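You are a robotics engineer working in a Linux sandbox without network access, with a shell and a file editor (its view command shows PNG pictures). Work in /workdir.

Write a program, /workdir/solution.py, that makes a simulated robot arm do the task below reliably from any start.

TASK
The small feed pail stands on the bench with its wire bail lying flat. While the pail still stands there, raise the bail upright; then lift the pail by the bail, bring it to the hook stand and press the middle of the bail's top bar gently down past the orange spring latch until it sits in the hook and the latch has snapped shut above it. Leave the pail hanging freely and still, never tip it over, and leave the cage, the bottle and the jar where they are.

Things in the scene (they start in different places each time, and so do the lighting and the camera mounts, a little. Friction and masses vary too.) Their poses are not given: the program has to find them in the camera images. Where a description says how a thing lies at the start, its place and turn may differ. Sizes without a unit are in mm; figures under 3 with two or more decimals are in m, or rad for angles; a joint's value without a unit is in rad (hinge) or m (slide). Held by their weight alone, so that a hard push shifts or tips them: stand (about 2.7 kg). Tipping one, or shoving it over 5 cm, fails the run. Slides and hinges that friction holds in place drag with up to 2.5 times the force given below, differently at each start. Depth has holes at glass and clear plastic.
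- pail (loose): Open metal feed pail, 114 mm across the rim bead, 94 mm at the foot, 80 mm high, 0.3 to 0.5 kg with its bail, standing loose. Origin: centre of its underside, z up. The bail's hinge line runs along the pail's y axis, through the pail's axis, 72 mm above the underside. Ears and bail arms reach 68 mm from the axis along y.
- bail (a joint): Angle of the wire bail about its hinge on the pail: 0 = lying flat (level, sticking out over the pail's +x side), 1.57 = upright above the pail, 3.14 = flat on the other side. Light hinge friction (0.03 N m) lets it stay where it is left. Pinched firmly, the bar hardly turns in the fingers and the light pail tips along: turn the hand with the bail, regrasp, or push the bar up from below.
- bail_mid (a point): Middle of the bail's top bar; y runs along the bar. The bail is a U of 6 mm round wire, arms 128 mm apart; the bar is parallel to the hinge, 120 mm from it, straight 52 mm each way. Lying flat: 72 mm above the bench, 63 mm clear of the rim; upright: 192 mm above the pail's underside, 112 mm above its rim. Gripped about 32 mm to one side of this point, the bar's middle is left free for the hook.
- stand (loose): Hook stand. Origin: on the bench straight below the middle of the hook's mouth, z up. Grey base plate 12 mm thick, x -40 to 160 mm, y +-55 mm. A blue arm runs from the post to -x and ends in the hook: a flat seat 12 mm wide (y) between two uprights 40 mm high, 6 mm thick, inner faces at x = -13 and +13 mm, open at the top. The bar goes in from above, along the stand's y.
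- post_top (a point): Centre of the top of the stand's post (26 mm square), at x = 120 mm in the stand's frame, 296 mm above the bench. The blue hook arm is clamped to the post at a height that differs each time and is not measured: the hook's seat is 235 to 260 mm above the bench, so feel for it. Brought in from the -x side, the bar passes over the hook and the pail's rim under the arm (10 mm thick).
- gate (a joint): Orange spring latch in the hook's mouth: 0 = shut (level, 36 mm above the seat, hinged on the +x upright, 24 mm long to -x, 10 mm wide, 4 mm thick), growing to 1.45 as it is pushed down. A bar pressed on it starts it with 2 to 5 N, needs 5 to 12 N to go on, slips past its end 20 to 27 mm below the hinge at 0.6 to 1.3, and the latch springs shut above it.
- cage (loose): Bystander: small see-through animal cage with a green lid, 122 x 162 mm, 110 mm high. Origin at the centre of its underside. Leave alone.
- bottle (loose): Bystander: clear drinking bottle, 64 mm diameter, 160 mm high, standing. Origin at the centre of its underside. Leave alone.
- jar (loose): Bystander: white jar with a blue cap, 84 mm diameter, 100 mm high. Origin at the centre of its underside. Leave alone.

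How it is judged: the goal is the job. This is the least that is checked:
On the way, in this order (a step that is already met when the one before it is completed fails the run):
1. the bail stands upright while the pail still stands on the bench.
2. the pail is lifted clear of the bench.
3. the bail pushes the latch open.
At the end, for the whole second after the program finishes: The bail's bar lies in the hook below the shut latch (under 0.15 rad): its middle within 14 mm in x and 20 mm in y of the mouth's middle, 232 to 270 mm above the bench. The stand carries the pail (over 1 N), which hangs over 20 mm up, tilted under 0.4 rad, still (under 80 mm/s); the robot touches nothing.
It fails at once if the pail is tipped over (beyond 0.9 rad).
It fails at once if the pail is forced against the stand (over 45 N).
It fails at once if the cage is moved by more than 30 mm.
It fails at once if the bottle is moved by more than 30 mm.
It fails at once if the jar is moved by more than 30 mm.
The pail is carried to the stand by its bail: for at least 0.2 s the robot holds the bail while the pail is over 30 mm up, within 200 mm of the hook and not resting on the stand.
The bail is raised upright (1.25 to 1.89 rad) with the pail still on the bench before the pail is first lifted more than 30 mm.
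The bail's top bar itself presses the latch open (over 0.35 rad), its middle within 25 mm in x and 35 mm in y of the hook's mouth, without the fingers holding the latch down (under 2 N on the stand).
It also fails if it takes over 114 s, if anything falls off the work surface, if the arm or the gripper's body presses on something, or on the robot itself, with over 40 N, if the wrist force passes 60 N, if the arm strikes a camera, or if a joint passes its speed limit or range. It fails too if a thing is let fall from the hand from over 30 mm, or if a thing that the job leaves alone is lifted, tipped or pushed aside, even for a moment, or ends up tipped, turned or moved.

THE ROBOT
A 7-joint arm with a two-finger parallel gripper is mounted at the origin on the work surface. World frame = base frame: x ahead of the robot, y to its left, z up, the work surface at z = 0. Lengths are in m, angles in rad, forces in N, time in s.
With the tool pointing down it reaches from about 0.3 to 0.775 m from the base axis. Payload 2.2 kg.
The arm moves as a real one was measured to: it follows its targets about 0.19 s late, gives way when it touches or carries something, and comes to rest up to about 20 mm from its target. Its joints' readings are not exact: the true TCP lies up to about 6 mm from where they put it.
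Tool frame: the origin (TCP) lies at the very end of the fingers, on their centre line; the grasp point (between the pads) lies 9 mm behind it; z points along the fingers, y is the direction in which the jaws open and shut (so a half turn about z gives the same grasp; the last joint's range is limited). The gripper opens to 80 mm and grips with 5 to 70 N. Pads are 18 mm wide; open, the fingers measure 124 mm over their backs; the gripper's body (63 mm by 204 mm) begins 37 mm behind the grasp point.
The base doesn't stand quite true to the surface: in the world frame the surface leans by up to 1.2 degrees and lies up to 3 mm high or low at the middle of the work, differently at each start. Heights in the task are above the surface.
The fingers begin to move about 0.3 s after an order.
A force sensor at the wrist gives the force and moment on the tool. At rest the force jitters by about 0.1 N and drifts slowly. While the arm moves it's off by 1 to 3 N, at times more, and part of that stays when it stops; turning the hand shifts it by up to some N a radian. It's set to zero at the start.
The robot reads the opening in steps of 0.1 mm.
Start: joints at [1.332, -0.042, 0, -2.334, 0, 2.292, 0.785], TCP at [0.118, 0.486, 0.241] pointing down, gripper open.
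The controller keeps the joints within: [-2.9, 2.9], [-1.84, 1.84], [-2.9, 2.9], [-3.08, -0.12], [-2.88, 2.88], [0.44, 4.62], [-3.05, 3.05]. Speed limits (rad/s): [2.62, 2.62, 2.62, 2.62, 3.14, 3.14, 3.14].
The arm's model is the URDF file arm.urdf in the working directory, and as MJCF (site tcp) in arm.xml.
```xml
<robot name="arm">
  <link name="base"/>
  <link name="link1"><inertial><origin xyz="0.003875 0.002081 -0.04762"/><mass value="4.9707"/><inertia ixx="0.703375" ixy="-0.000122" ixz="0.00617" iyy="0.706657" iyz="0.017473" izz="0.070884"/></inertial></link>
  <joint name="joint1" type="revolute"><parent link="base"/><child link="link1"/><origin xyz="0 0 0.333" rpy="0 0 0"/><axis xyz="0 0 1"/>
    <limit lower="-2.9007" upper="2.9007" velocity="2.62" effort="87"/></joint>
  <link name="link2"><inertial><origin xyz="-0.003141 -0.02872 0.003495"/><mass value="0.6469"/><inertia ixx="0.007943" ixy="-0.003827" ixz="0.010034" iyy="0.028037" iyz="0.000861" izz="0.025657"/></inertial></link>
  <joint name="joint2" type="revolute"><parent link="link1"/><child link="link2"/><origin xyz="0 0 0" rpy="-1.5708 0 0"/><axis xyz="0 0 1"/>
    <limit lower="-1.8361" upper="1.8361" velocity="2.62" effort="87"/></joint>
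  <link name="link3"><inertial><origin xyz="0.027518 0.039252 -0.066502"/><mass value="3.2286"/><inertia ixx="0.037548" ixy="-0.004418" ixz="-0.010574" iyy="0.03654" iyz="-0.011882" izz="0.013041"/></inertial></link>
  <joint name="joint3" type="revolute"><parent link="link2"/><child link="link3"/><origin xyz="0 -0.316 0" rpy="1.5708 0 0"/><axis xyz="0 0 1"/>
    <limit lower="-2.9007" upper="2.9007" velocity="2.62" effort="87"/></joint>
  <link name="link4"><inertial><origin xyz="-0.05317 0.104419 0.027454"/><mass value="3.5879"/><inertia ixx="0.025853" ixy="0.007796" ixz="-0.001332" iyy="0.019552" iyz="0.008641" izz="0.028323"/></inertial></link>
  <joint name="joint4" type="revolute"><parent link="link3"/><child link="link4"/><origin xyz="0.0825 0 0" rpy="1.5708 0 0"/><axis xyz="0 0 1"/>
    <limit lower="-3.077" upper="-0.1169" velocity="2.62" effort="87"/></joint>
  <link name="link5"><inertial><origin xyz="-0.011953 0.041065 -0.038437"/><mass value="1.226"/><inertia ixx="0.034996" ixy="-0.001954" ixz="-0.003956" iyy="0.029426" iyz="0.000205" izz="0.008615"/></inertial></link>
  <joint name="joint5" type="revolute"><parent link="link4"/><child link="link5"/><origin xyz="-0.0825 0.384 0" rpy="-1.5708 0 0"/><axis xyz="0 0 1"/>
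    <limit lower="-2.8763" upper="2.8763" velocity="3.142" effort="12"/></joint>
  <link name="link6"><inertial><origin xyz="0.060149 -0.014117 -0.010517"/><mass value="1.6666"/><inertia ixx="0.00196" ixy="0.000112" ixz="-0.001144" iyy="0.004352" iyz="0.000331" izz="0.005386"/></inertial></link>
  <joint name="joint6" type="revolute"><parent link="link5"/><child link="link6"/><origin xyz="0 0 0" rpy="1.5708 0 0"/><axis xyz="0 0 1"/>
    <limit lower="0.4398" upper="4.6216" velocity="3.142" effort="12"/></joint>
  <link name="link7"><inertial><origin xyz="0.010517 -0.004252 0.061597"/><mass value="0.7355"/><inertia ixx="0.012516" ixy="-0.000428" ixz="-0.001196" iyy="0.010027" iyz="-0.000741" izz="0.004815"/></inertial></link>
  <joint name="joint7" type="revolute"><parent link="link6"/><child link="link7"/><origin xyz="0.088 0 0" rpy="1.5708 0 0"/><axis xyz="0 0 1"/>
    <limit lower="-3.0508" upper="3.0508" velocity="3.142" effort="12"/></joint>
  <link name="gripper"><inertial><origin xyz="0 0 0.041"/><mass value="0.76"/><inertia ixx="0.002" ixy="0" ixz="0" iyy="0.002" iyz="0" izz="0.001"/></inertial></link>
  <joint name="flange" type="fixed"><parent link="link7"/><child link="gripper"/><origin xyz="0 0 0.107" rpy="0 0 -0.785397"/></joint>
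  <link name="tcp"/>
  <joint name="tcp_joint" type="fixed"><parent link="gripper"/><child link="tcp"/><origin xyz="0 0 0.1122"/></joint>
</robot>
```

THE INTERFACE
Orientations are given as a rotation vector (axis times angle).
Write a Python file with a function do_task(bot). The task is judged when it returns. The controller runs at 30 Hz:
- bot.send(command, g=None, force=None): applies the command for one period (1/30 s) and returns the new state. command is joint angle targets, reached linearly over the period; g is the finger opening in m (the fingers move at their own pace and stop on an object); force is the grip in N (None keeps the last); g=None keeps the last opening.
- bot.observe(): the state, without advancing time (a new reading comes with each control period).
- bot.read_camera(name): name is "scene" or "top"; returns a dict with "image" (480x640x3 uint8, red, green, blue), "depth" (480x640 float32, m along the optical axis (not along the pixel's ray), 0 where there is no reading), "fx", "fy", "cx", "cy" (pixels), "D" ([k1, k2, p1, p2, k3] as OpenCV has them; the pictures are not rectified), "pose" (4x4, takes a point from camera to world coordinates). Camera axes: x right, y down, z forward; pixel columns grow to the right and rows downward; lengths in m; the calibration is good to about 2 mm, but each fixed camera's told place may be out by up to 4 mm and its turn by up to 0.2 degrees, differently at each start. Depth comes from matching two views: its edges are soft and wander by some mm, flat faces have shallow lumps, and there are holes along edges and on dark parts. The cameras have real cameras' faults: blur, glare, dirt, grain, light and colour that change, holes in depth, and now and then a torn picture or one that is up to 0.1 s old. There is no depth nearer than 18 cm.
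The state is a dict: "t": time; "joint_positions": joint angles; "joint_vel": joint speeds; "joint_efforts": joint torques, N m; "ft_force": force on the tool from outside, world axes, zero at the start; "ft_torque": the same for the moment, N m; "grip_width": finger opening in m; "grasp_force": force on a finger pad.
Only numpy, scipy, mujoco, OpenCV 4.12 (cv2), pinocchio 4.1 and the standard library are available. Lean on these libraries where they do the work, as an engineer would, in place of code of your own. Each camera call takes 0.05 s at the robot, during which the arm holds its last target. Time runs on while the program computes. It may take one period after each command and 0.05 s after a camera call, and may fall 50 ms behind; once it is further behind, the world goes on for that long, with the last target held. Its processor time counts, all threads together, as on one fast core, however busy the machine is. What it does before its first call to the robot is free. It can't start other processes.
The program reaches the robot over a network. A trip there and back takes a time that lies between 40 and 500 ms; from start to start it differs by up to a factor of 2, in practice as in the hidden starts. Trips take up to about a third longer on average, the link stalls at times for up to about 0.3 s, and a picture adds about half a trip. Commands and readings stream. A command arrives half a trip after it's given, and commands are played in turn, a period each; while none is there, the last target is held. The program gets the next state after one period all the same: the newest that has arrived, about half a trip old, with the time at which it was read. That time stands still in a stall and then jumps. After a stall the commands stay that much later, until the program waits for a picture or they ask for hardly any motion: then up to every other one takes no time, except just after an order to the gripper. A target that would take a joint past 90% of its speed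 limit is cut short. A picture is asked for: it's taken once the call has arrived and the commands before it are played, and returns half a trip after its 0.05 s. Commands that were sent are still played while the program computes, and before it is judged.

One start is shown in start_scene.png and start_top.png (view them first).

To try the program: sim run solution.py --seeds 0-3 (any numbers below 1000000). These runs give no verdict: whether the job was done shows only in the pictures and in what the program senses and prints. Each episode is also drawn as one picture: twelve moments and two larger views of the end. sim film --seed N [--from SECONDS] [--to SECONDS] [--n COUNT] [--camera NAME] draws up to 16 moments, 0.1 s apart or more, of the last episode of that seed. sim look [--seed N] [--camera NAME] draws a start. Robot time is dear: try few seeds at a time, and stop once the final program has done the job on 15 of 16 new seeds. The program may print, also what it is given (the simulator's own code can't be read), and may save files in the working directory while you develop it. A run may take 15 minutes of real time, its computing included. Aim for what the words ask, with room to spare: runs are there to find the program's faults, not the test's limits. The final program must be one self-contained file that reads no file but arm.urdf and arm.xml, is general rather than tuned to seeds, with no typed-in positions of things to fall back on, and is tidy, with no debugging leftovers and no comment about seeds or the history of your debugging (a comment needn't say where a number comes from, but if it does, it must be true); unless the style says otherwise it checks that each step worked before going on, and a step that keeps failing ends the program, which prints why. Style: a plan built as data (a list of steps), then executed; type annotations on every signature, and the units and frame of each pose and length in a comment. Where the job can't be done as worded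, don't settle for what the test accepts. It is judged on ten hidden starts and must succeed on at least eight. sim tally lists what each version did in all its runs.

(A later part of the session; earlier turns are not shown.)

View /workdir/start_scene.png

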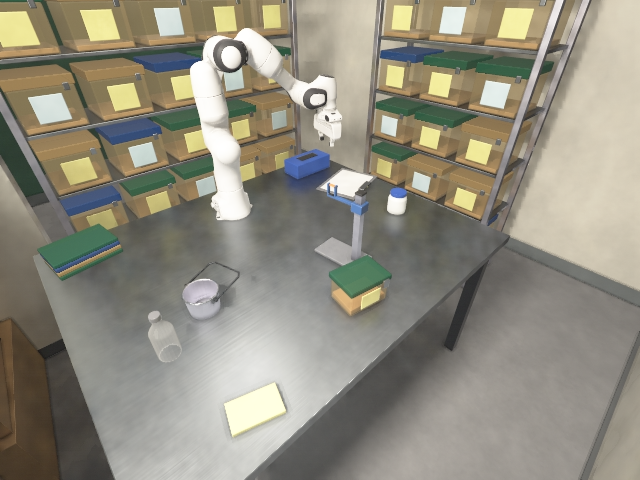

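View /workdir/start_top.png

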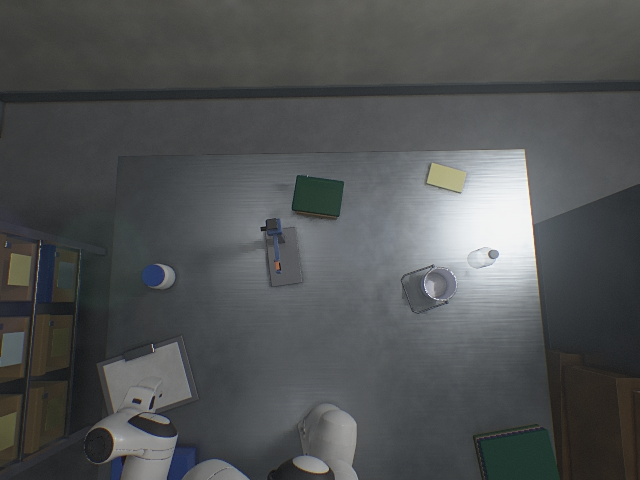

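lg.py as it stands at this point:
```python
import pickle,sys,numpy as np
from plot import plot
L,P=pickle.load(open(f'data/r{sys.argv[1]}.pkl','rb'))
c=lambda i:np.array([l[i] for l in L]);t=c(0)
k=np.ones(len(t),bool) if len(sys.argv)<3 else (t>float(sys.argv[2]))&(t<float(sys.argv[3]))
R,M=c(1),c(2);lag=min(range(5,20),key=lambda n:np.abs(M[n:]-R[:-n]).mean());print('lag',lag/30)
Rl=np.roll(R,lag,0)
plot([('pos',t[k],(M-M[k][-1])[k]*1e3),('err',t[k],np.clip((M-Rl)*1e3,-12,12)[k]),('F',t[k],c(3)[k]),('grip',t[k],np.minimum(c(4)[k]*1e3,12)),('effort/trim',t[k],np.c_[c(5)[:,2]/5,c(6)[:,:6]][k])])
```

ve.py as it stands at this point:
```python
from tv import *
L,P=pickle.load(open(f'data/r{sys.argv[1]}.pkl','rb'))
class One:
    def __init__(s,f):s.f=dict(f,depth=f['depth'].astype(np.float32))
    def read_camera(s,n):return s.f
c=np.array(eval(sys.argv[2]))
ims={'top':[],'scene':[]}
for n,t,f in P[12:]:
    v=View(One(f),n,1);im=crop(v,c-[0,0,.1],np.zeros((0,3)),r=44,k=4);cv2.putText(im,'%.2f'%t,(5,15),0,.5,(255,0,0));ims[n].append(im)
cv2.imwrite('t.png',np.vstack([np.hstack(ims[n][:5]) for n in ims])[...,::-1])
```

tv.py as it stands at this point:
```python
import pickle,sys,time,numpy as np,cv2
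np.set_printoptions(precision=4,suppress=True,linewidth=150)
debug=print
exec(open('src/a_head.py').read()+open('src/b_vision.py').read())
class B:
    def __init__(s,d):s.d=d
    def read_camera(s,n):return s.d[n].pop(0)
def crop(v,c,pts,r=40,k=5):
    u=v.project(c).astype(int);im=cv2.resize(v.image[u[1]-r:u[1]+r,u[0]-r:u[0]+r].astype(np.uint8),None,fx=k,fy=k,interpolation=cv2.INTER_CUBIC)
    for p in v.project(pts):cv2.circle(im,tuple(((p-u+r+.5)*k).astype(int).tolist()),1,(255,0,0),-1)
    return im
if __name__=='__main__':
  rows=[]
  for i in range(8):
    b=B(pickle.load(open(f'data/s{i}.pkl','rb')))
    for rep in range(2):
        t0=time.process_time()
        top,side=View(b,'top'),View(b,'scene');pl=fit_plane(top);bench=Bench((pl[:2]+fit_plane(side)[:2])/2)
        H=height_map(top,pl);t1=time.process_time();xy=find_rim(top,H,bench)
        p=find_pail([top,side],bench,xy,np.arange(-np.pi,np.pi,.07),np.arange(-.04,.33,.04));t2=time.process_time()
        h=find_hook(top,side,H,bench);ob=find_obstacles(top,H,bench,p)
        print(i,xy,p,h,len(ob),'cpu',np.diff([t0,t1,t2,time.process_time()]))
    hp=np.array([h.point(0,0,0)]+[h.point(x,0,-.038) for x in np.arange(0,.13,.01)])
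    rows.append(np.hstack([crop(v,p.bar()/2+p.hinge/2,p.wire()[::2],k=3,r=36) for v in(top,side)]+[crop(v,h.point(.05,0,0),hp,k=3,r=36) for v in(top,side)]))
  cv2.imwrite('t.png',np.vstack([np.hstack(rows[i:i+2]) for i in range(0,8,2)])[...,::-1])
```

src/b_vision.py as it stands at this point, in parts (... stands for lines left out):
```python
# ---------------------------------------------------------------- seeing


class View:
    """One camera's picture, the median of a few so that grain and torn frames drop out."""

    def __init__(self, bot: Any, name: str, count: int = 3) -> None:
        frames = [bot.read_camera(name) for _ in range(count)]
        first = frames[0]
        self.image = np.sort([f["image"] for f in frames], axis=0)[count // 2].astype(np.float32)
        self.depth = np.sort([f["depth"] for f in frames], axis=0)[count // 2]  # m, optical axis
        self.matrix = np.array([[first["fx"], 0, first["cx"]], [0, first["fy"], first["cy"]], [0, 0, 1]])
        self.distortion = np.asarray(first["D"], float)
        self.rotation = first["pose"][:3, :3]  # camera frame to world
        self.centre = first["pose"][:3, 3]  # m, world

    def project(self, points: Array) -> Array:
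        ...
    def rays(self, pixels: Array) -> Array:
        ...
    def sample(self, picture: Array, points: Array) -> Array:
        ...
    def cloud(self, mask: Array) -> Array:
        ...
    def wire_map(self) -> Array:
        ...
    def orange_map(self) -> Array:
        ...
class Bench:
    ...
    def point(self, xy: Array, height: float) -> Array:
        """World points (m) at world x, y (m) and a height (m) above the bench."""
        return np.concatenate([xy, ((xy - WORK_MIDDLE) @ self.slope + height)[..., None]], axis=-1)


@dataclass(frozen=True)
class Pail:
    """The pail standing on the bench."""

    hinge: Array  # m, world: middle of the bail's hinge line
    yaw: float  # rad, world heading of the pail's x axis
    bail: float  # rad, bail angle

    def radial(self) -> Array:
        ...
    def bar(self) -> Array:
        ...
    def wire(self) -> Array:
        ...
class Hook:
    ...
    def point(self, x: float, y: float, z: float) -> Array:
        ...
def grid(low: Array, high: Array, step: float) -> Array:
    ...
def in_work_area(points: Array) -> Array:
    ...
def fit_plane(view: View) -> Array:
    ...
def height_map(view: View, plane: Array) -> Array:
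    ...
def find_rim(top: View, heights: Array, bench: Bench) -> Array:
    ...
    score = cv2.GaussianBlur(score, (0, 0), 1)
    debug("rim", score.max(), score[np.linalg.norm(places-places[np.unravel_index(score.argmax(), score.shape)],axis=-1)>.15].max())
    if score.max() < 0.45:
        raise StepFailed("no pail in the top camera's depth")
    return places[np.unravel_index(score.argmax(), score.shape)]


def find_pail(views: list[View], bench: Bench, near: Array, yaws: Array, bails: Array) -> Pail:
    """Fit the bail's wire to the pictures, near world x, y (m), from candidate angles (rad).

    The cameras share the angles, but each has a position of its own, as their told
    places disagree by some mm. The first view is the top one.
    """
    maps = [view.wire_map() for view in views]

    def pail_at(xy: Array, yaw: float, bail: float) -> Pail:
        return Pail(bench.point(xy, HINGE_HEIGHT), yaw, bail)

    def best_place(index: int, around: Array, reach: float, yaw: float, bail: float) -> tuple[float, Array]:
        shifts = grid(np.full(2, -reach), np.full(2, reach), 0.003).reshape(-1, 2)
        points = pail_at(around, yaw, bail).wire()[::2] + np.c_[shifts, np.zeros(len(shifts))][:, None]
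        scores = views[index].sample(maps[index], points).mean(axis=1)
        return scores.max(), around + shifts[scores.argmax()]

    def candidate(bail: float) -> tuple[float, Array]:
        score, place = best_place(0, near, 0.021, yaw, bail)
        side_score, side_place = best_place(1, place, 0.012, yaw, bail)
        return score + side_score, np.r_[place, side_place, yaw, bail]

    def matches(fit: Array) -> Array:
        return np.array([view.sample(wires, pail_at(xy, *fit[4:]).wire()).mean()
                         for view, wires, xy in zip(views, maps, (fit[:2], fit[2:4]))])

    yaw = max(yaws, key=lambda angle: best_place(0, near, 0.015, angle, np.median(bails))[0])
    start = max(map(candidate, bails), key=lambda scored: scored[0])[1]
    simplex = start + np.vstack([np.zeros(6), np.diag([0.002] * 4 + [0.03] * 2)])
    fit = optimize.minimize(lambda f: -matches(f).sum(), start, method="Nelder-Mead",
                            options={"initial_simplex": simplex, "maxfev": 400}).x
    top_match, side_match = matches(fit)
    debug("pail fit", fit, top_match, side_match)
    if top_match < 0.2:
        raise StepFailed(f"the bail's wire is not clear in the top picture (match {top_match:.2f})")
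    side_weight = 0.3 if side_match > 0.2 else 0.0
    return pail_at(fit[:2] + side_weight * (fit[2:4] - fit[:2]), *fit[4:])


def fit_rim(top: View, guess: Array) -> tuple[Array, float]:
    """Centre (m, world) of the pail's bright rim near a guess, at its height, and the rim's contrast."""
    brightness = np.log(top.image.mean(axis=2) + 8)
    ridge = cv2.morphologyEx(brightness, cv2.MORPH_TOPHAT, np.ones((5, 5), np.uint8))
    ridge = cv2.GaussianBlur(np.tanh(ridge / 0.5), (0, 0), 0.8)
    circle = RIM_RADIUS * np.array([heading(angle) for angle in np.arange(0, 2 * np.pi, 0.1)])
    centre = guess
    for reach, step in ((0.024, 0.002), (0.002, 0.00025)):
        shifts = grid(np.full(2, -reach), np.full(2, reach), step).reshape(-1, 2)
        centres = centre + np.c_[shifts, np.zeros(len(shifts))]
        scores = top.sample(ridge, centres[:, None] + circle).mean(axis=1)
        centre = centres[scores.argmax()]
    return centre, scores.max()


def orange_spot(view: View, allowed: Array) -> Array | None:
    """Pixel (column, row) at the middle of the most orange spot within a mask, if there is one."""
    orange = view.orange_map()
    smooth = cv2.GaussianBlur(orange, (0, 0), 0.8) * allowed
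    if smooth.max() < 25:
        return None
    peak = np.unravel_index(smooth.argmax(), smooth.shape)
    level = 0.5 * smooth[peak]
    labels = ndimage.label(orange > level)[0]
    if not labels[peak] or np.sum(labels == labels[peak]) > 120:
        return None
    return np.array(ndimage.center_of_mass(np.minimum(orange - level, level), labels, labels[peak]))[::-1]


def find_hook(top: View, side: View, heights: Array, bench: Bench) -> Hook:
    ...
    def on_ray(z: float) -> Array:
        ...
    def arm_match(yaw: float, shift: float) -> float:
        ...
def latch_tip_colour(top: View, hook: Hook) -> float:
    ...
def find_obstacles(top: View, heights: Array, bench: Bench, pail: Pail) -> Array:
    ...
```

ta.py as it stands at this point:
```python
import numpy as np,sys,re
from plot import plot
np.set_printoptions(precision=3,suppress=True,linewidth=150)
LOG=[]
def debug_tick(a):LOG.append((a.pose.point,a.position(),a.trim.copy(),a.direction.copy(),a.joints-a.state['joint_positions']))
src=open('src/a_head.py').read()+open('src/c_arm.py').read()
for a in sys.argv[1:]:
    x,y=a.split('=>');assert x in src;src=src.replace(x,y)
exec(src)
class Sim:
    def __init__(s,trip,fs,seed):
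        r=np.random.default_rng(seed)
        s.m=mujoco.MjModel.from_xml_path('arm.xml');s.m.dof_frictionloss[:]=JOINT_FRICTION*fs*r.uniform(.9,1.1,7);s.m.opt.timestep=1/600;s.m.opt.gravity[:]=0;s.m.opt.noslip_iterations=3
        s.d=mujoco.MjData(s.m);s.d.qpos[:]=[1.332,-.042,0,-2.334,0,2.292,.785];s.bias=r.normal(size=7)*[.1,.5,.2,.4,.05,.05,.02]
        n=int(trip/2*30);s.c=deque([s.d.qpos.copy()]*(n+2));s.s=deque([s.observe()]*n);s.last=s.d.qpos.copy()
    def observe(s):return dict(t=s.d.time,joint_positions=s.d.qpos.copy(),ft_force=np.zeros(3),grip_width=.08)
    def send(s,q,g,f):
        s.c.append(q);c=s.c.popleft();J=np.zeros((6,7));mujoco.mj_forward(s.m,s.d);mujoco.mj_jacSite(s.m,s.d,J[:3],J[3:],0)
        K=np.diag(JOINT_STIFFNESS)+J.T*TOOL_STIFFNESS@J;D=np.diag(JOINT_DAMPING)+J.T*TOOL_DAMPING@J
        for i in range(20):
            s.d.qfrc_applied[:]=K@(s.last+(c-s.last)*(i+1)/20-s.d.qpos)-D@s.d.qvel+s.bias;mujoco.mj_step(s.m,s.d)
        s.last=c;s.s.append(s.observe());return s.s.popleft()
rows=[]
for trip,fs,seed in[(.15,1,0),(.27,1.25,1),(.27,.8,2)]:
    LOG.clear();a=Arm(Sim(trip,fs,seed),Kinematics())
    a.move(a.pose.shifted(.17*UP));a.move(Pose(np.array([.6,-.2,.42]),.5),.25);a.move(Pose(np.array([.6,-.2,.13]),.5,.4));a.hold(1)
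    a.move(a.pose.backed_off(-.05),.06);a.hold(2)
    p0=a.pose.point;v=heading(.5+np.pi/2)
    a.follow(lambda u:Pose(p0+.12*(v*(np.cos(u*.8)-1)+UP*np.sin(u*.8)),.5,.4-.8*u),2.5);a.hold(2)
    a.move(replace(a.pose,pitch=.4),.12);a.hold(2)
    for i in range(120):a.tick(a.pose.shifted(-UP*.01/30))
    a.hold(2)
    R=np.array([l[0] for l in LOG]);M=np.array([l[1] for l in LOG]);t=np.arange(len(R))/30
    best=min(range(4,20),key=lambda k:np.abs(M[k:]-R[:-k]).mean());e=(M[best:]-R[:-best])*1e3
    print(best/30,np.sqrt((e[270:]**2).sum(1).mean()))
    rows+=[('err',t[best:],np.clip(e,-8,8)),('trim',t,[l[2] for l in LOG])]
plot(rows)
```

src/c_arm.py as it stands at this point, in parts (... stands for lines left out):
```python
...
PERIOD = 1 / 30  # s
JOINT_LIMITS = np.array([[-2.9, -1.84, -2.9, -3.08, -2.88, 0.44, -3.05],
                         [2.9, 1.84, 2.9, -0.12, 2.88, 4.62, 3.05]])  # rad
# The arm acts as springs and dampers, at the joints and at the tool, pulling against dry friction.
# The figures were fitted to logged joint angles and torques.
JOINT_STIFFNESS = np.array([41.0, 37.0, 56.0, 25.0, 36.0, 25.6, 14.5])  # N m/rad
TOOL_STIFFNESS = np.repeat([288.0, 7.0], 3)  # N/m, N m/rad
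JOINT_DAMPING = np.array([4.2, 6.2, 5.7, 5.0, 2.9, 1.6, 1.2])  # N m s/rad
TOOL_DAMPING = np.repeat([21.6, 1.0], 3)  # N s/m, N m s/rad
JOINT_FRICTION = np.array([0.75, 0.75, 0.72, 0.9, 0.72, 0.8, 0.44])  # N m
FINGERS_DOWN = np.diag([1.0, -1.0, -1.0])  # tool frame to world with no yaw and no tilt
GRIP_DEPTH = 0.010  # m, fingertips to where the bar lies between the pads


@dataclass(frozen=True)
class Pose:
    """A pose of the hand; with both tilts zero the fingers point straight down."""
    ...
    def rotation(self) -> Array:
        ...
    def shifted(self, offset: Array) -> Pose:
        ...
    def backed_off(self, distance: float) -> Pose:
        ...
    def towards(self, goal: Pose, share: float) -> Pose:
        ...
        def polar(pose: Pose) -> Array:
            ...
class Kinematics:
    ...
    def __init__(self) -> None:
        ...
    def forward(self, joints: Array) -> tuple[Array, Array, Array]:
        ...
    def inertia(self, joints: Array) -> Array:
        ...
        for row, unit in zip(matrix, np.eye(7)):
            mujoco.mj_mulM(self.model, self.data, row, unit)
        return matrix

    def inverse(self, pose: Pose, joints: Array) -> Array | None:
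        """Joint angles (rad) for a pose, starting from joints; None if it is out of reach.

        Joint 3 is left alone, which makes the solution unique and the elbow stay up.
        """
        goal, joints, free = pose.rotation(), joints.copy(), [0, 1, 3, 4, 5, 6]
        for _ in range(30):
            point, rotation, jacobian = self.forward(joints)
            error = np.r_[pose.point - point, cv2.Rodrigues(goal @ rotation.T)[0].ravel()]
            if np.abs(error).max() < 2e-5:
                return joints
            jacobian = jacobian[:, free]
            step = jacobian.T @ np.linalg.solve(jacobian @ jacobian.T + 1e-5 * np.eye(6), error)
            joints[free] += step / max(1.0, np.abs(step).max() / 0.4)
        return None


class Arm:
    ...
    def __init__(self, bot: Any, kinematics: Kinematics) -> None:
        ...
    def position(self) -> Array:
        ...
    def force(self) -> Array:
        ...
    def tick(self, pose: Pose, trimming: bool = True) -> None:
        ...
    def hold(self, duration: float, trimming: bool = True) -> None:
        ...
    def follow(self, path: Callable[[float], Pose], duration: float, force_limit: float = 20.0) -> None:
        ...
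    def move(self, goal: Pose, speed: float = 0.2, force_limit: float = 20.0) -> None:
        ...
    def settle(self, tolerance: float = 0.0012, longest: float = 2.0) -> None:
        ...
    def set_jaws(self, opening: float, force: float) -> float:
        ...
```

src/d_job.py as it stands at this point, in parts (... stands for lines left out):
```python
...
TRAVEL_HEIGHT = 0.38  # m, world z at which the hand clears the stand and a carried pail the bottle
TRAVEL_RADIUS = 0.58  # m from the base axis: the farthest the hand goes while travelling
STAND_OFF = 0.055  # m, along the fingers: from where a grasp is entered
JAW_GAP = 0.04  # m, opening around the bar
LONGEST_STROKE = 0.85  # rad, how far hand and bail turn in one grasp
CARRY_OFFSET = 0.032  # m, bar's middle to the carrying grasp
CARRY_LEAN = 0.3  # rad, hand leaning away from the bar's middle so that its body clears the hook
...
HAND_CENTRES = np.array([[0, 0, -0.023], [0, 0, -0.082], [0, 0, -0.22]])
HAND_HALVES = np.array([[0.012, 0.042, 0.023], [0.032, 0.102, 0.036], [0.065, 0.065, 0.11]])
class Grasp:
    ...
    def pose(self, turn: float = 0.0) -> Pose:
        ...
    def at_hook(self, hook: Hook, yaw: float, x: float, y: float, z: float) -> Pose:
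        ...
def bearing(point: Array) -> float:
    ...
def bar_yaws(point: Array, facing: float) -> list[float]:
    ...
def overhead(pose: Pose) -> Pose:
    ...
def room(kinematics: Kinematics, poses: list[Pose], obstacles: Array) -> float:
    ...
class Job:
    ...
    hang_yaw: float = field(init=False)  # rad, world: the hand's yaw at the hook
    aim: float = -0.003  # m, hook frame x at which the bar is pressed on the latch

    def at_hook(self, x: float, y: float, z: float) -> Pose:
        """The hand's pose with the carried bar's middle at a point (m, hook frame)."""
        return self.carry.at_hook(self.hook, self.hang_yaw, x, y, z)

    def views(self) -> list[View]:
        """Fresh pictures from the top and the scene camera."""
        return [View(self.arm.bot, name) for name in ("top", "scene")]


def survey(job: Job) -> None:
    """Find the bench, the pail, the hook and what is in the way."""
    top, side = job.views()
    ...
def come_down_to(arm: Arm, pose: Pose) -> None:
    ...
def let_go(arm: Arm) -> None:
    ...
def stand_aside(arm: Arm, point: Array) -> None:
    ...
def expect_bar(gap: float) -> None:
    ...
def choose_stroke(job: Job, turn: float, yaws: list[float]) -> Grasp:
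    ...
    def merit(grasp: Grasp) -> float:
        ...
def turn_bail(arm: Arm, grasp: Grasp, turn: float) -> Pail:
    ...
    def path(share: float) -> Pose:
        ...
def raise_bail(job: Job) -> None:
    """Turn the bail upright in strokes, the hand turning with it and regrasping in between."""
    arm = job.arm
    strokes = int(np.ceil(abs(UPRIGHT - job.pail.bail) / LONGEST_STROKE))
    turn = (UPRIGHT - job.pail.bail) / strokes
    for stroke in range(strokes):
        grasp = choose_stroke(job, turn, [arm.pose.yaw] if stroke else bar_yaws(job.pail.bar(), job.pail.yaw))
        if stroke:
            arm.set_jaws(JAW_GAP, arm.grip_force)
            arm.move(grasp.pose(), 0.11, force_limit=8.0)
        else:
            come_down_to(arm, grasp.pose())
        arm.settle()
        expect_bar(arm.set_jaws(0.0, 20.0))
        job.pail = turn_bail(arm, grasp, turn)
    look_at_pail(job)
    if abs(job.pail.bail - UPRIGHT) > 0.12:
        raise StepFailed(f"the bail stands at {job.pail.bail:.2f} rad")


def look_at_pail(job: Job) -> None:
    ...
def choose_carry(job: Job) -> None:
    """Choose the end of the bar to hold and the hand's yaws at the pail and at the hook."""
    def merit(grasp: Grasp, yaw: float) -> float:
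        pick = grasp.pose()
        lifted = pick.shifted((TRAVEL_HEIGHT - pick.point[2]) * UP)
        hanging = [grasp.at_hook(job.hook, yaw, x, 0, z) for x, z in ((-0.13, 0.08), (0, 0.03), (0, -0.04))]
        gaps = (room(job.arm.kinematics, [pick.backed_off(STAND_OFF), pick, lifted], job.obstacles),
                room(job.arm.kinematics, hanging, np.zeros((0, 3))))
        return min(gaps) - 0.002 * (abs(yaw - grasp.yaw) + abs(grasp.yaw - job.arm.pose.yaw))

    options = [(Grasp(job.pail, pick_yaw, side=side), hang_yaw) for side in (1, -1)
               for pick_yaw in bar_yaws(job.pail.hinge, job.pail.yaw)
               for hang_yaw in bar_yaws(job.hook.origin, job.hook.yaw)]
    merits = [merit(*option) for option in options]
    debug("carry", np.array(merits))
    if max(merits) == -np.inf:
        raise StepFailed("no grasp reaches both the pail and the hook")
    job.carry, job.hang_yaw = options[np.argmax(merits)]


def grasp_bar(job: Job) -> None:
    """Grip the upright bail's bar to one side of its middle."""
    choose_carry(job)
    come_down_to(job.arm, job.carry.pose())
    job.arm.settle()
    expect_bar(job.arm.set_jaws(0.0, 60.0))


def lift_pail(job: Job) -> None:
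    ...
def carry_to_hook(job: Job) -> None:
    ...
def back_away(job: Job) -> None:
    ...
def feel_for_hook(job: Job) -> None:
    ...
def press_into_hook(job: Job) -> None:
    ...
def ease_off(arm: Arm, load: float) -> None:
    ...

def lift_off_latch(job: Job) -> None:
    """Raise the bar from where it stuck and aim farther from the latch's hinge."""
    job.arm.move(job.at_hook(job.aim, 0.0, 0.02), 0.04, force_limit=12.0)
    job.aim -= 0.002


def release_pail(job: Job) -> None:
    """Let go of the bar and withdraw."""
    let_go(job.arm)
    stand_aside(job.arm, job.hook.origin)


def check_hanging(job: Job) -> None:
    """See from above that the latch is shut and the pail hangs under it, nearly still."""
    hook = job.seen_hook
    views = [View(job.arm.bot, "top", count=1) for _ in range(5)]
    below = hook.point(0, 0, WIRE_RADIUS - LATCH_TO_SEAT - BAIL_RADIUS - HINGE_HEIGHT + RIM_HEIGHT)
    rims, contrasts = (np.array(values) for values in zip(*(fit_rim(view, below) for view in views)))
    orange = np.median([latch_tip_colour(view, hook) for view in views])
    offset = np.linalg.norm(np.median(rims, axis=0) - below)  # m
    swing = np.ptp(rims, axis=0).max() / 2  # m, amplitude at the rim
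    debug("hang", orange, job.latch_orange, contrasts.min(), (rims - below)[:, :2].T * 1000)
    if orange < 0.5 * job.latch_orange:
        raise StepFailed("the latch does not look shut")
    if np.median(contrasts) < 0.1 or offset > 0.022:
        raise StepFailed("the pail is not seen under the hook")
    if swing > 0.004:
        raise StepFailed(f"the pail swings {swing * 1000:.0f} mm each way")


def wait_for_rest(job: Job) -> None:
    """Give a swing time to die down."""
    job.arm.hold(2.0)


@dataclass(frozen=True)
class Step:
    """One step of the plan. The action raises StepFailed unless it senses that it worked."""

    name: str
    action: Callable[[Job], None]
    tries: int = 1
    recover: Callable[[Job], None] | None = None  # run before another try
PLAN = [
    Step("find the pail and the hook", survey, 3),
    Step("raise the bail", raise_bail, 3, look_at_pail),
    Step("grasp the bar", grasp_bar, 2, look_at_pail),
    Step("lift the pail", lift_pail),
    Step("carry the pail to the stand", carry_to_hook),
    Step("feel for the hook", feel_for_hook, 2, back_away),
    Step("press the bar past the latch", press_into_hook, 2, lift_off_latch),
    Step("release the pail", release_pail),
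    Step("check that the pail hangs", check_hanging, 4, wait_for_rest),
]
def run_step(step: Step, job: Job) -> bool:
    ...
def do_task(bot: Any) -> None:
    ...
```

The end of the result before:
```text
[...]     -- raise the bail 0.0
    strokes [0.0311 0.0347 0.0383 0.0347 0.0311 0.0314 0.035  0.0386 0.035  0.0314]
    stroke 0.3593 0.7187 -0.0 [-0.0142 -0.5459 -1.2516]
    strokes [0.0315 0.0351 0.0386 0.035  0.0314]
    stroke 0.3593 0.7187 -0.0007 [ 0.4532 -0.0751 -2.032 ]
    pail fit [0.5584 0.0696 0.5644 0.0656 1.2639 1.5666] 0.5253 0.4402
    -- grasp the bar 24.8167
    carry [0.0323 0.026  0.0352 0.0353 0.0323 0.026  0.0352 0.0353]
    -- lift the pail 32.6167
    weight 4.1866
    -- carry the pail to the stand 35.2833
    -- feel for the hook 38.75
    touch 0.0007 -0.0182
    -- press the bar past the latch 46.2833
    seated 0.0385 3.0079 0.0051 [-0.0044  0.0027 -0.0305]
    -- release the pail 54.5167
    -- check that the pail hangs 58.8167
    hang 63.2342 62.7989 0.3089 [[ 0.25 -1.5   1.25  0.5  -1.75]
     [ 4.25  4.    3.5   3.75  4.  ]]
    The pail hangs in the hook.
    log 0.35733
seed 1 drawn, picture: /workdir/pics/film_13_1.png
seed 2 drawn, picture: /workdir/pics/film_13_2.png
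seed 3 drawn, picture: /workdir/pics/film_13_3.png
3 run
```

```bash
cd /workdir; python lg.py 0.36748 48 66; python ve.py 0.36748 "[.434,.325,.3]"; cp t.png s.png;python ve.py 0.38663 "[.564,-.152,.28]"; python -c "
import cv2,numpy as np
a,b=cv2.imread('s.png'),cv2.imread('t.png');cv2.imwrite('t.png',np.vstack([a[:352],b[:352]]))" 2>&1; sed -i "s/for n in ims\])/for n in ims if ims[n]])/" ve.py;  python ve.py 0.36748 "[.434,.325,.3]"; cp t.png s.png;python ve.py 0.38663 "[.564,-.152,.28]"; python -c "
import cv2,numpy as np
a,b=cv2.imread('s.png'),cv2.imread('t.png');cv2.imwrite('t.png',np.vstack([a[:352],b[:352]]))"
```

View /workdir/p.png

View /workdir/t.png

```text
lag 0.3
Traceback (most recent call last):
  File "/workdir/ve.py", line 10, in <module>
    cv2.imwrite('t.png',np.vstack([np.hstack(ims[n][:5]) for n in ims])[...,::-1])
                                   ~~~~~~~~~^^^^^^^^^^^^
ValueError: need at least one array to concatenate
Traceback (most recent call last):
  File "/workdir/ve.py", line 10, in <module>
    cv2.imwrite('t.png',np.vstack([np.hstack(ims[n][:5]) for n in ims])[...,::-1])
                                   ~~~~~~~~~^^^^^^^^^^^^
ValueError: need at least one array to concatenate
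```

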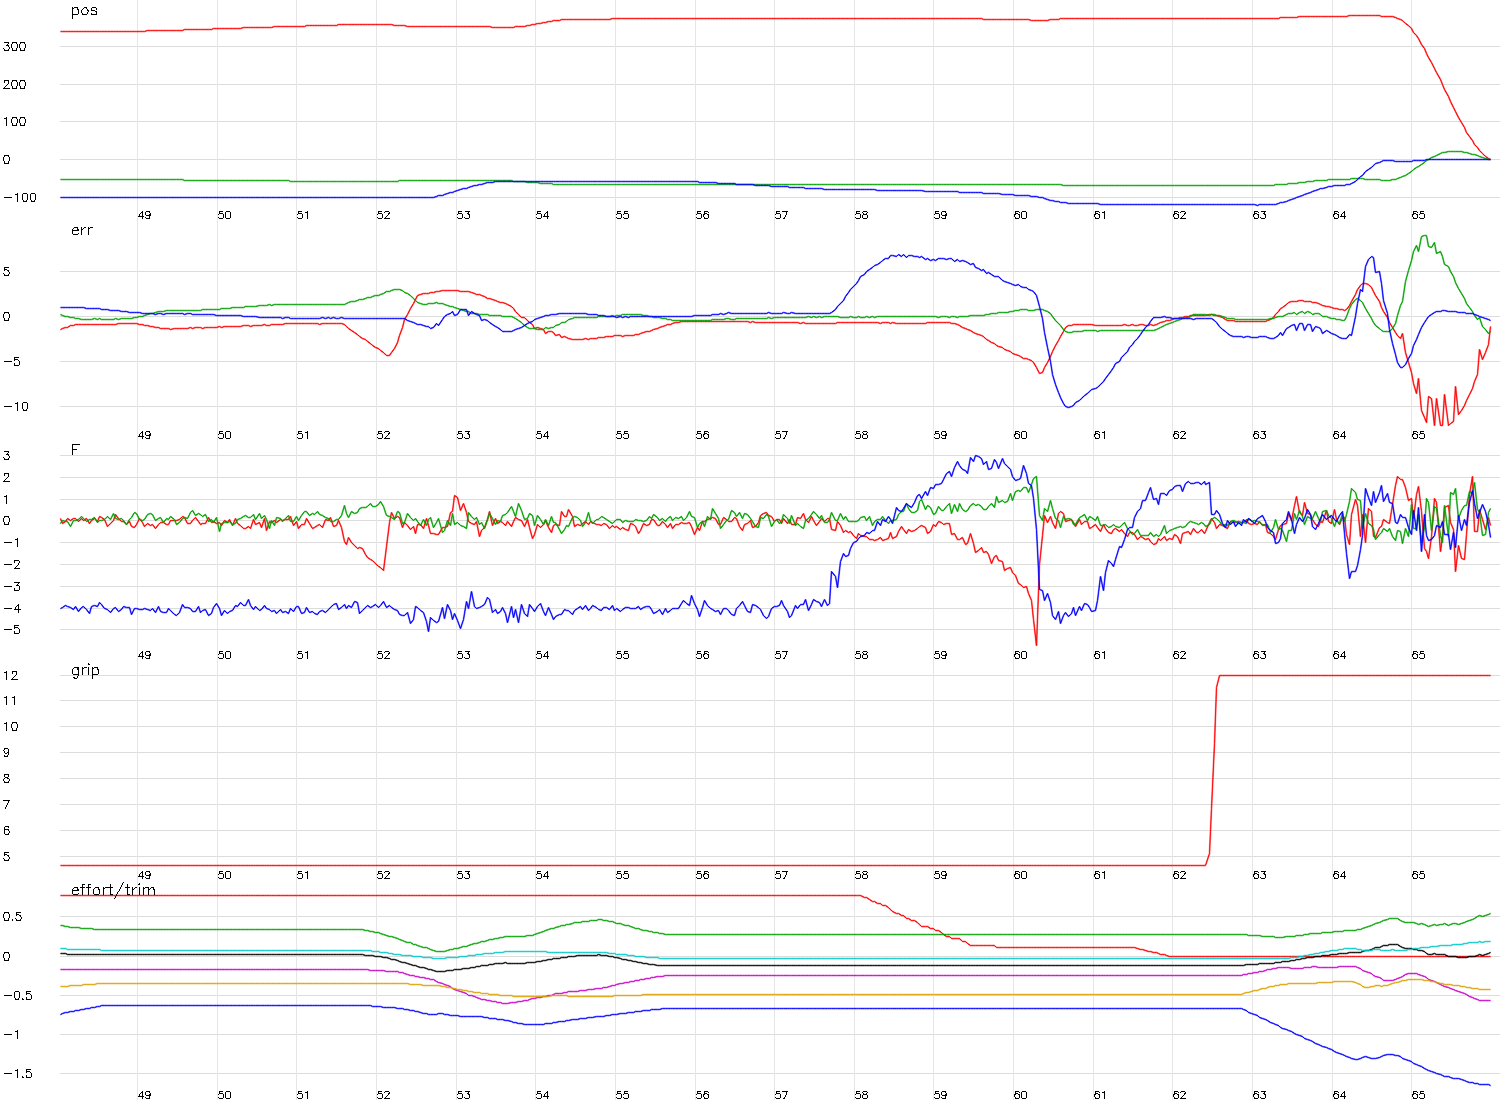

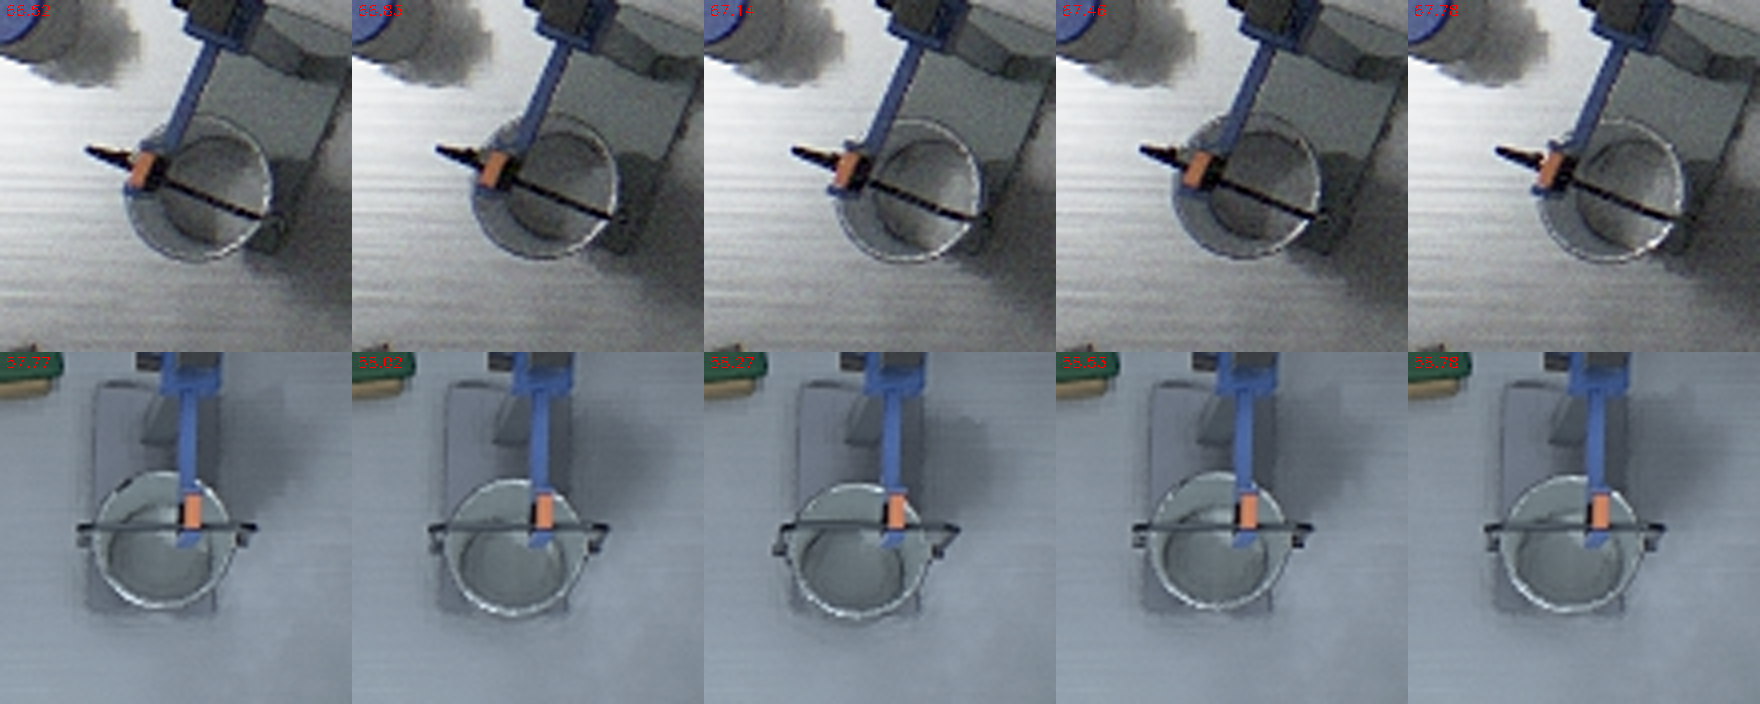

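```bash
cd /workdir; python - <<'E'
s=open('src/b_vision.py').read()
a=s.index('def fit_rim(');b=s.index('def orange_spot(')
s=s[:a]+'''def rim_shifts(views: list[View], centre: Array) -> Array:
    """How far (m, world x, y) the pail's rim, round a world point (m), has moved since the first picture."""
    band = centre + np.array([radius * heading(angle) for radius in RIM_RADIUS + np.arange(-0.012, 0.007, 0.002)
                              for angle in np.arange(0, 2 * np.pi, 0.1)])
    shifts = grid(np.full(2, -0.016), np.full(2, 0.016), 0.001).reshape(-1, 2)
    pictures = [cv2.GaussianBlur(np.log(view.image.mean(axis=2) + 8), (0, 0), 0.8) for view in views]
    first = views[0].sample(pictures[0], band)
    moved = [np.zeros(2)]
    for view, picture in zip(views[1:], pictures[1:]):
        change = view.sample(picture, band + np.c_[shifts, np.zeros(len(shifts))][:, None]) - first
        moved.append(shifts[np.abs(change - change.mean(axis=1, keepdims=True)).mean(axis=1).argmin()])
    return np.array(moved)


'''+s[b:]
s=s.replace("def find_pail(views: list[View], bench: Bench, near: Array, yaws: Array, bails: Array) -> Pail:","def find_pail(views: list[View], bench: Bench, near: Array, yaws: Array, bails: Array,\n              height: float = HINGE_HEIGHT) -> Pail:")
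s=s.replace("places disagree by some mm. The first view is the top one.","places disagree by some mm. The first view is the top one. The height (m) is the\n    hinge's above the bench.")
s=s.replace("bench.point(xy, HINGE_HEIGHT), yaw","bench.point(xy, height), yaw").replace('"""The pail standing on the bench."""','"""The pail, upright, and its bail."""')
s=s.replace('''    def __init__(self, bot: Any, name: str, count: int = 3) -> None:
        frames = [bot.read_camera(name) for _ in range(count)]
        first = frames[0]
''','''    def __init__(self, frames: list[dict[str, Any]]) -> None:
        first, count = frames[0], len(frames)
''')
open('src/b_vision.py','w').write(s)

s=open('src/c_arm.py').read()
a=s.index('        Joint 3 is left alone');b=s.index('        return None\n\n\nclass Arm')
s=s[:a]+'''        The spare freedom keeps joints 3 and 5 near zero: the elbow up, the wrist untwisted.
        """
        goal, joints = pose.rotation(), joints.copy()
        for _ in range(40):
            point, rotation, jacobian = self.forward(joints)
            error = np.r_[pose.point - point, cv2.Rodrigues(goal @ rotation.T)[0].ravel()]
            pull = -POSTURE_PULL * joints
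            step = pull + jacobian.T @ np.linalg.solve(jacobian @ jacobian.T + 1e-7 * np.eye(6),
                                                       error - jacobian @ pull)
            size = np.abs(step).max()
            joints += step / max(1.0, size / 0.4)
            if size < 1e-4:
                break
        return joints if np.abs(error).max() < 5e-4 else None


class Arm'''+s[b+len('        return None\n\n\nclass Arm'):]
s=s.replace("FINGERS_DOWN = ","POSTURE_PULL = np.array([0, 0, 1.0, 0, 0.4, 0, 0])  # how strongly each joint is drawn to zero\nFINGERS_DOWN = ",1)
open('src/c_arm.py','w').write(s)

s=open('src/d_job.py').read()
s=s.replace('''    def views(self) -> list[View]:
        """Fresh pictures from the top and the scene camera."""
        return [View(self.arm.bot, name) for name in ("top", "scene")]''','''    def frames(self, camera: str, count: int = 3) -> list[dict[str, Any]]:
        """Fresh frames from a camera."""
        return [self.arm.bot.read_camera(camera) for _ in range(count)]

    def views(self) -> list[View]:
        """Fresh pictures from the top and the scene camera."""
        return [View(self.frames("top")), View(self.frames("scene"))]''')
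a=s.index('def release_pail');b=s.index('def wait_for_rest')
s=s[:a]+'''def release_pail(job: Job) -> None:
    """Loosen the grip slowly, so that the pail settles without swinging; let go and withdraw."""
    arm = job.arm
    arm.grip_force = 5.0
    for opening in np.linspace(arm.state["grip_width"], 2 * WIRE_RADIUS + 0.001, 60):
        arm.opening = opening
        arm.tick(arm.pose, trimming=False)
    let_go(arm)
    stand_aside(arm, job.hook.origin)


def check_hanging(job: Job) -> None:
    """See that the latch is shut, the bar lies under it and the pail is nearly still."""
    hook, frames = job.seen_hook, job.frames("top", 5)
    top, side = View(frames), View(job.frames("scene"))
    debug("orange", latch_tip_colour(top, hook), job.latch_orange)
    if latch_tip_colour(top, hook) < 0.5 * job.latch_orange:
        raise StepFailed("the latch does not look shut")
    hinge = hook.point(0, 0, WIRE_RADIUS - LATCH_TO_SEAT - BAIL_RADIUS)
    pail = find_pail([top, side], job.bench, hinge[:2], hook.yaw + np.arange(-0.2, 0.21, 0.05),
                     UPRIGHT + np.arange(-0.15, 0.16, 0.05), hinge[2] - job.bench.point(hinge[:2], 0.0)[2])
    x, y = (heading(hook.yaw + turn) @ (pail.bar() - hook.origin) for turn in (0, np.pi / 2))  # m, hook frame
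    shifts = rim_shifts([View([frame]) for frame in frames], pail.hinge + (RIM_HEIGHT - HINGE_HEIGHT) * UP)
    debug("hang", x, y, (shifts.T * 1000).round().tolist())
    if abs(x) > 0.013 or abs(y) > 0.018:
        raise StepFailed(f"the bar's middle is ({x * 1000:.0f}, {y * 1000:.0f}) mm from the hook's")
    swing = np.linalg.norm(np.ptp(shifts, axis=0)) / 2  # m, each way at the rim
    if swing > 0.003:
        raise StepFailed(f"the pail swings {swing * 1000:.0f} mm each way")


'''+s[b:]
s=s.replace('''        pick = grasp.pose()
        lifted = pick.shifted((TRAVEL_HEIGHT - pick.point[2]) * UP)
''','''        pick, upright = grasp.pose(), grasp.pose(grasp.tilt)
        lifted = upright.shifted((TRAVEL_HEIGHT - upright.point[2]) * UP)
''')
s=s.replace("(Grasp(job.pail, pick_yaw, side=side), hang_yaw)","(Grasp(job.pail, pick_yaw, UPRIGHT - job.pail.bail, side), hang_yaw)")
s=s.replace('''    """Grip the upright bail's bar to one side of its middle."""''','''    """Grip the bar to one side of its middle and turn the bail the last bit to plumb."""''')
s=s.replace('''    expect_bar(job.arm.set_jaws(0.0, 60.0))
''','''    expect_bar(job.arm.set_jaws(0.0, 60.0))
    job.pail = turn_bail(job.arm, job.carry, job.carry.tilt)
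''')
s=s.replace("UPRIGHT) > 0.12","UPRIGHT) > 0.2")
open('src/d_job.py','w').write(s)
E
sed -i "s/View(b,'top'),View(b,'scene')/View([b.read_camera('top') for _ in range(3)]),View([b.read_camera('scene') for _ in range(3)])/" tv.py
sed -i "s/View(One(f),n,1)/View([One(f).f])/" ve.py
cat > mc.py <<'E'
import numpy as np,sys,time
np.set_printoptions(precision=2,suppress=True,linewidth=170)
def debug(*a):pass
Q=[]
def debug_tick(a):Q.append(a.joints)
exec(''.join(open(f'src/{n}.py').read() for n in('a_head','b_vision','c_arm','d_job')))
class Fake:
    def __init__(s):s.t=0;s.q=np.array([1.332,-.042,0,-2.334,0,2.292,.785]);s.g=.08
    def observe(s):return dict(t=s.t,joint_positions=s.q,ft_force=np.zeros(3),grip_width=s.g)
    def send(s,q,g,f):s.t+=1/30;s.q=s.arm.joints;s.g=max(g,.005);return s.observe()
def find_pail(*a):return job.pail
Job.views=lambda s:None
for seed in range(int(sys.argv[1]),int(sys.argv[2])):
    r=np.random.default_rng(seed);sg=r.choice([-1,1])
    while 1:
        p=Pail(np.array([r.uniform(.42,.66),sg*r.uniform(.05,.4),.072]),r.uniform(-np.pi,np.pi),r.uniform(0,.15))
        if np.hypot(*p.bar()[:2])<.76 and np.hypot(*p.hinge[:2])<.73:break
    h=Hook(np.array([r.uniform(.41,.6),-sg*r.uniform(.12,.37),r.uniform(.273,.298)]),r.uniform(-.45,.45))
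    b=Fake();job=Job(Arm(b,Kinematics()));b.arm=job.arm;job.pail=p;job.hook=h;job.obstacles=np.zeros((0,3));job.bench=None;Q.clear();st=''
    try:
        for st in('raise_bail(job)','grasp_bar(job)','job.arm.move(job.arm.pose.shifted((TRAVEL_HEIGHT-job.arm.pose.point[2])*UP),.1)','carry_to_hook(job)','job.arm.move(job.at_hook(-.03,0,-.022),.09)','job.arm.move(job.at_hook(0,0,.022),.05)','job.arm.move(job.at_hook(0,0,-.04),.05)','release_pail(job)'):exec(st)
        A=np.array(Q);v=np.abs(np.diff(A,axis=0))*30/[2.62,2.62,2.62,2.62,3.14,3.14,3.14];mg=np.minimum(A-JOINT_LIMITS[0],JOINT_LIMITS[1]-A).min(0)
        if v.max()>.6 or mg.min()<.1:print(seed,'v',v.max(0),v.max(1).argmax()/30,'margin',mg,p.hinge,round(p.yaw,2))
    except StepFailed as e:print(seed,st,e,p.hinge,round(p.yaw,2),np.hypot(*p.bar()[:2]),h)
E
time (for i in 0 1 2 3; do OMP_NUM_THREADS=1 python mc.py $((i*50)) $((i*50+50)) > mc$i.txt & done; wait); cat mc?.txt
```

```text
9 v [0.36 0.44 0.09 0.63 0.39 0.27 0.35] 42.06666666666667 margin [1.57 1.   2.73 0.57 2.   0.96 1.9 ] [ 0.49 -0.26  0.07] 1.74
10 v [ 4.47  0.28  1.7   1.39 13.02  0.8  10.61] 6.966666666666667 margin [1.47 1.09 2.37 0.37 1.34 1.27 0.49] [0.47 0.34 0.07] -2.2
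14 raise_bail(job) the hand cannot reach [ 0.43 -0.2   0.09] [ 0.51 -0.3   0.07] 2.26 0.4763097235819458 Hook(origin=array([0.51, 0.31, 0.29]), yaw=-0.029548121480233225)
18 v [3.41 0.4  2.03 0.57 6.3  0.46 4.98] 5.1 margin [1.57 1.29 2.32 0.45 2.01 1.23 1.15] [0.59 0.15 0.07] -2.62
35 v [1.65 0.38 1.02 0.42 3.06 0.37 2.43] 5.866666666666666 margin [1.48 1.1  2.33 0.48 2.08 1.07 1.18] [ 0.53 -0.38  0.07] 2.81
44 v [0.34 0.23 0.14 0.23 0.64 0.34 0.57] 3.533333333333333 margin [1.57 1.39 2.76 0.29 1.35 1.26 1.7 ] [0.48 0.19 0.07] 2.95
52 v [ 4.84  0.61  2.45  1.35 11.94  1.06  9.67] 5.0 margin [1.57 1.31 2.32 0.45 1.71 1.23 2.14] [0.56 0.23 0.07] -3.1
60 raise_bail(job) no grasp for turning the bail is within reach [ 0.43 -0.07  0.07] 3.08 0.3139250624334931 Hook(origin=array([0.51, 0.36, 0.3 ]), yaw=-0.09607095093319246)
70 v [2.94 0.54 1.91 0.58 5.33 0.54 4.17] 5.266666666666667 margin [1.57 1.04 2.27 0.38 1.94 1.18 1.68] [0.59 0.16 0.07] 2.92
71 v [0.38 0.32 0.19 0.39 0.62 0.56 0.56] 18.066666666666666 margin [1.56 0.73 2.56 0.28 2.04 1.29 1.18] [0.55 0.32 0.07] 0.85
73 v [0.37 0.27 0.3  0.27 1.08 0.4  0.9 ] 3.7333333333333334 margin [1.42 0.85 2.74 0.18 1.03 1.32 1.22] [0.49 0.14 0.07] 3.05
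75 v [0.34 0.26 0.09 0.27 0.28 0.38 0.67] 1.5333333333333334 margin [1.53 1.08 2.77 0.57 2.32 1.4  1.16] [0.46 0.28 0.07] 1.16
82 v [2.69 0.4  1.76 0.46 4.67 0.42 3.68] 4.9 margin [1.57 1.17 2.32 0.53 2.02 1.14 1.57] [0.63 0.13 0.07] 3.02
87 v [0.37 0.3  0.2  0.37 0.61 0.57 0.55] 18.566666666666666 margin [1.57 0.82 2.58 0.31 2.06 1.26 1.54] [0.61 0.11 0.07] -0.12
88 v [0.38 0.31 0.14 0.36 0.44 0.38 0.64] 1.6333333333333333 margin [1.57 0.77 2.64 0.34 2.09 1.32 0.82] [0.59 0.29 0.07] 1.19
95 v [0.61 0.33 0.61 0.44 0.76 0.46 0.47] 11.866666666666667 margin [1.57 0.87 2.15 0.58 2.05 1.08 2.26] [ 0.64 -0.13  0.07] -0.75
97 v [ 5.43  0.25  2.38  1.75 14.89  1.12 12.21] 8.366666666666667 margin [1.57 1.39 2.42 0.33 1.14 1.26 0.34] [ 0.52 -0.23  0.07] 3.01
142 v [0.41 0.25 0.23 0.25 0.96 0.4  0.8 ] 4.933333333333334 margin [1.54 1.38 2.74 0.19 1.13 1.37 0.3 ] [ 0.45 -0.28  0.07] 2.89
143 v [0.46 0.37 0.37 0.41 0.68 0.34 0.52] 5.3 margin [1.57 1.1  2.4  0.35 2.11 1.1  1.  ] [0.63 0.19 0.07] -2.41
151 v [0.36 0.31 0.09 0.32 0.29 0.38 0.68] 1.5666666666666667 margin [1.57 0.88 2.75 0.47 2.34 1.25 1.13] [0.51 0.3  0.07] 1.19
156 raise_bail(job) no grasp for turning the bail is within reach [0.42 0.08 0.07] -2.68 0.31515911555093246 Hook(origin=array([ 0.55, -0.35,  0.29]), yaw=-0.25344185920671347)
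175 v [ 3.95  0.32  1.15  2.14 16.05  0.93 13.4 ] 7.766666666666667 margin [1.5  1.36 2.62 0.22 0.83 1.28 0.27] [0.55 0.08 0.07] -2.87
176 v [4.54 0.27 2.48 0.78 8.56 0.45 6.81] 5.8 margin [1.41 1.35 2.37 0.34 1.99 1.23 2.26] [ 0.46 -0.38  0.07] 2.32
193 v [ 5.44  0.25  2.32  1.73 14.91  1.05 12.2 ] 7.233333333333333 margin [1.55 1.24 2.43 0.3  1.04 1.27 0.26] [0.48 0.3  0.07] -2.32
196 v [2.59 0.31 1.83 0.26 2.96 0.41 2.29] 5.133333333333334 margin [1.57 1.01 2.51 0.33 2.42 1.15 1.8 ] [ 0.52 -0.3   0.07] 2.68
197 v [ 4.22  0.27  1.08  2.33 16.59  1.19 13.99] 6.9 margin [1.44 0.95 2.64 0.28 0.91 1.24 1.39] [0.45 0.35 0.07] -2.63

real	0m49.233s
user	2m54.479s
sys	0m0.342s
```

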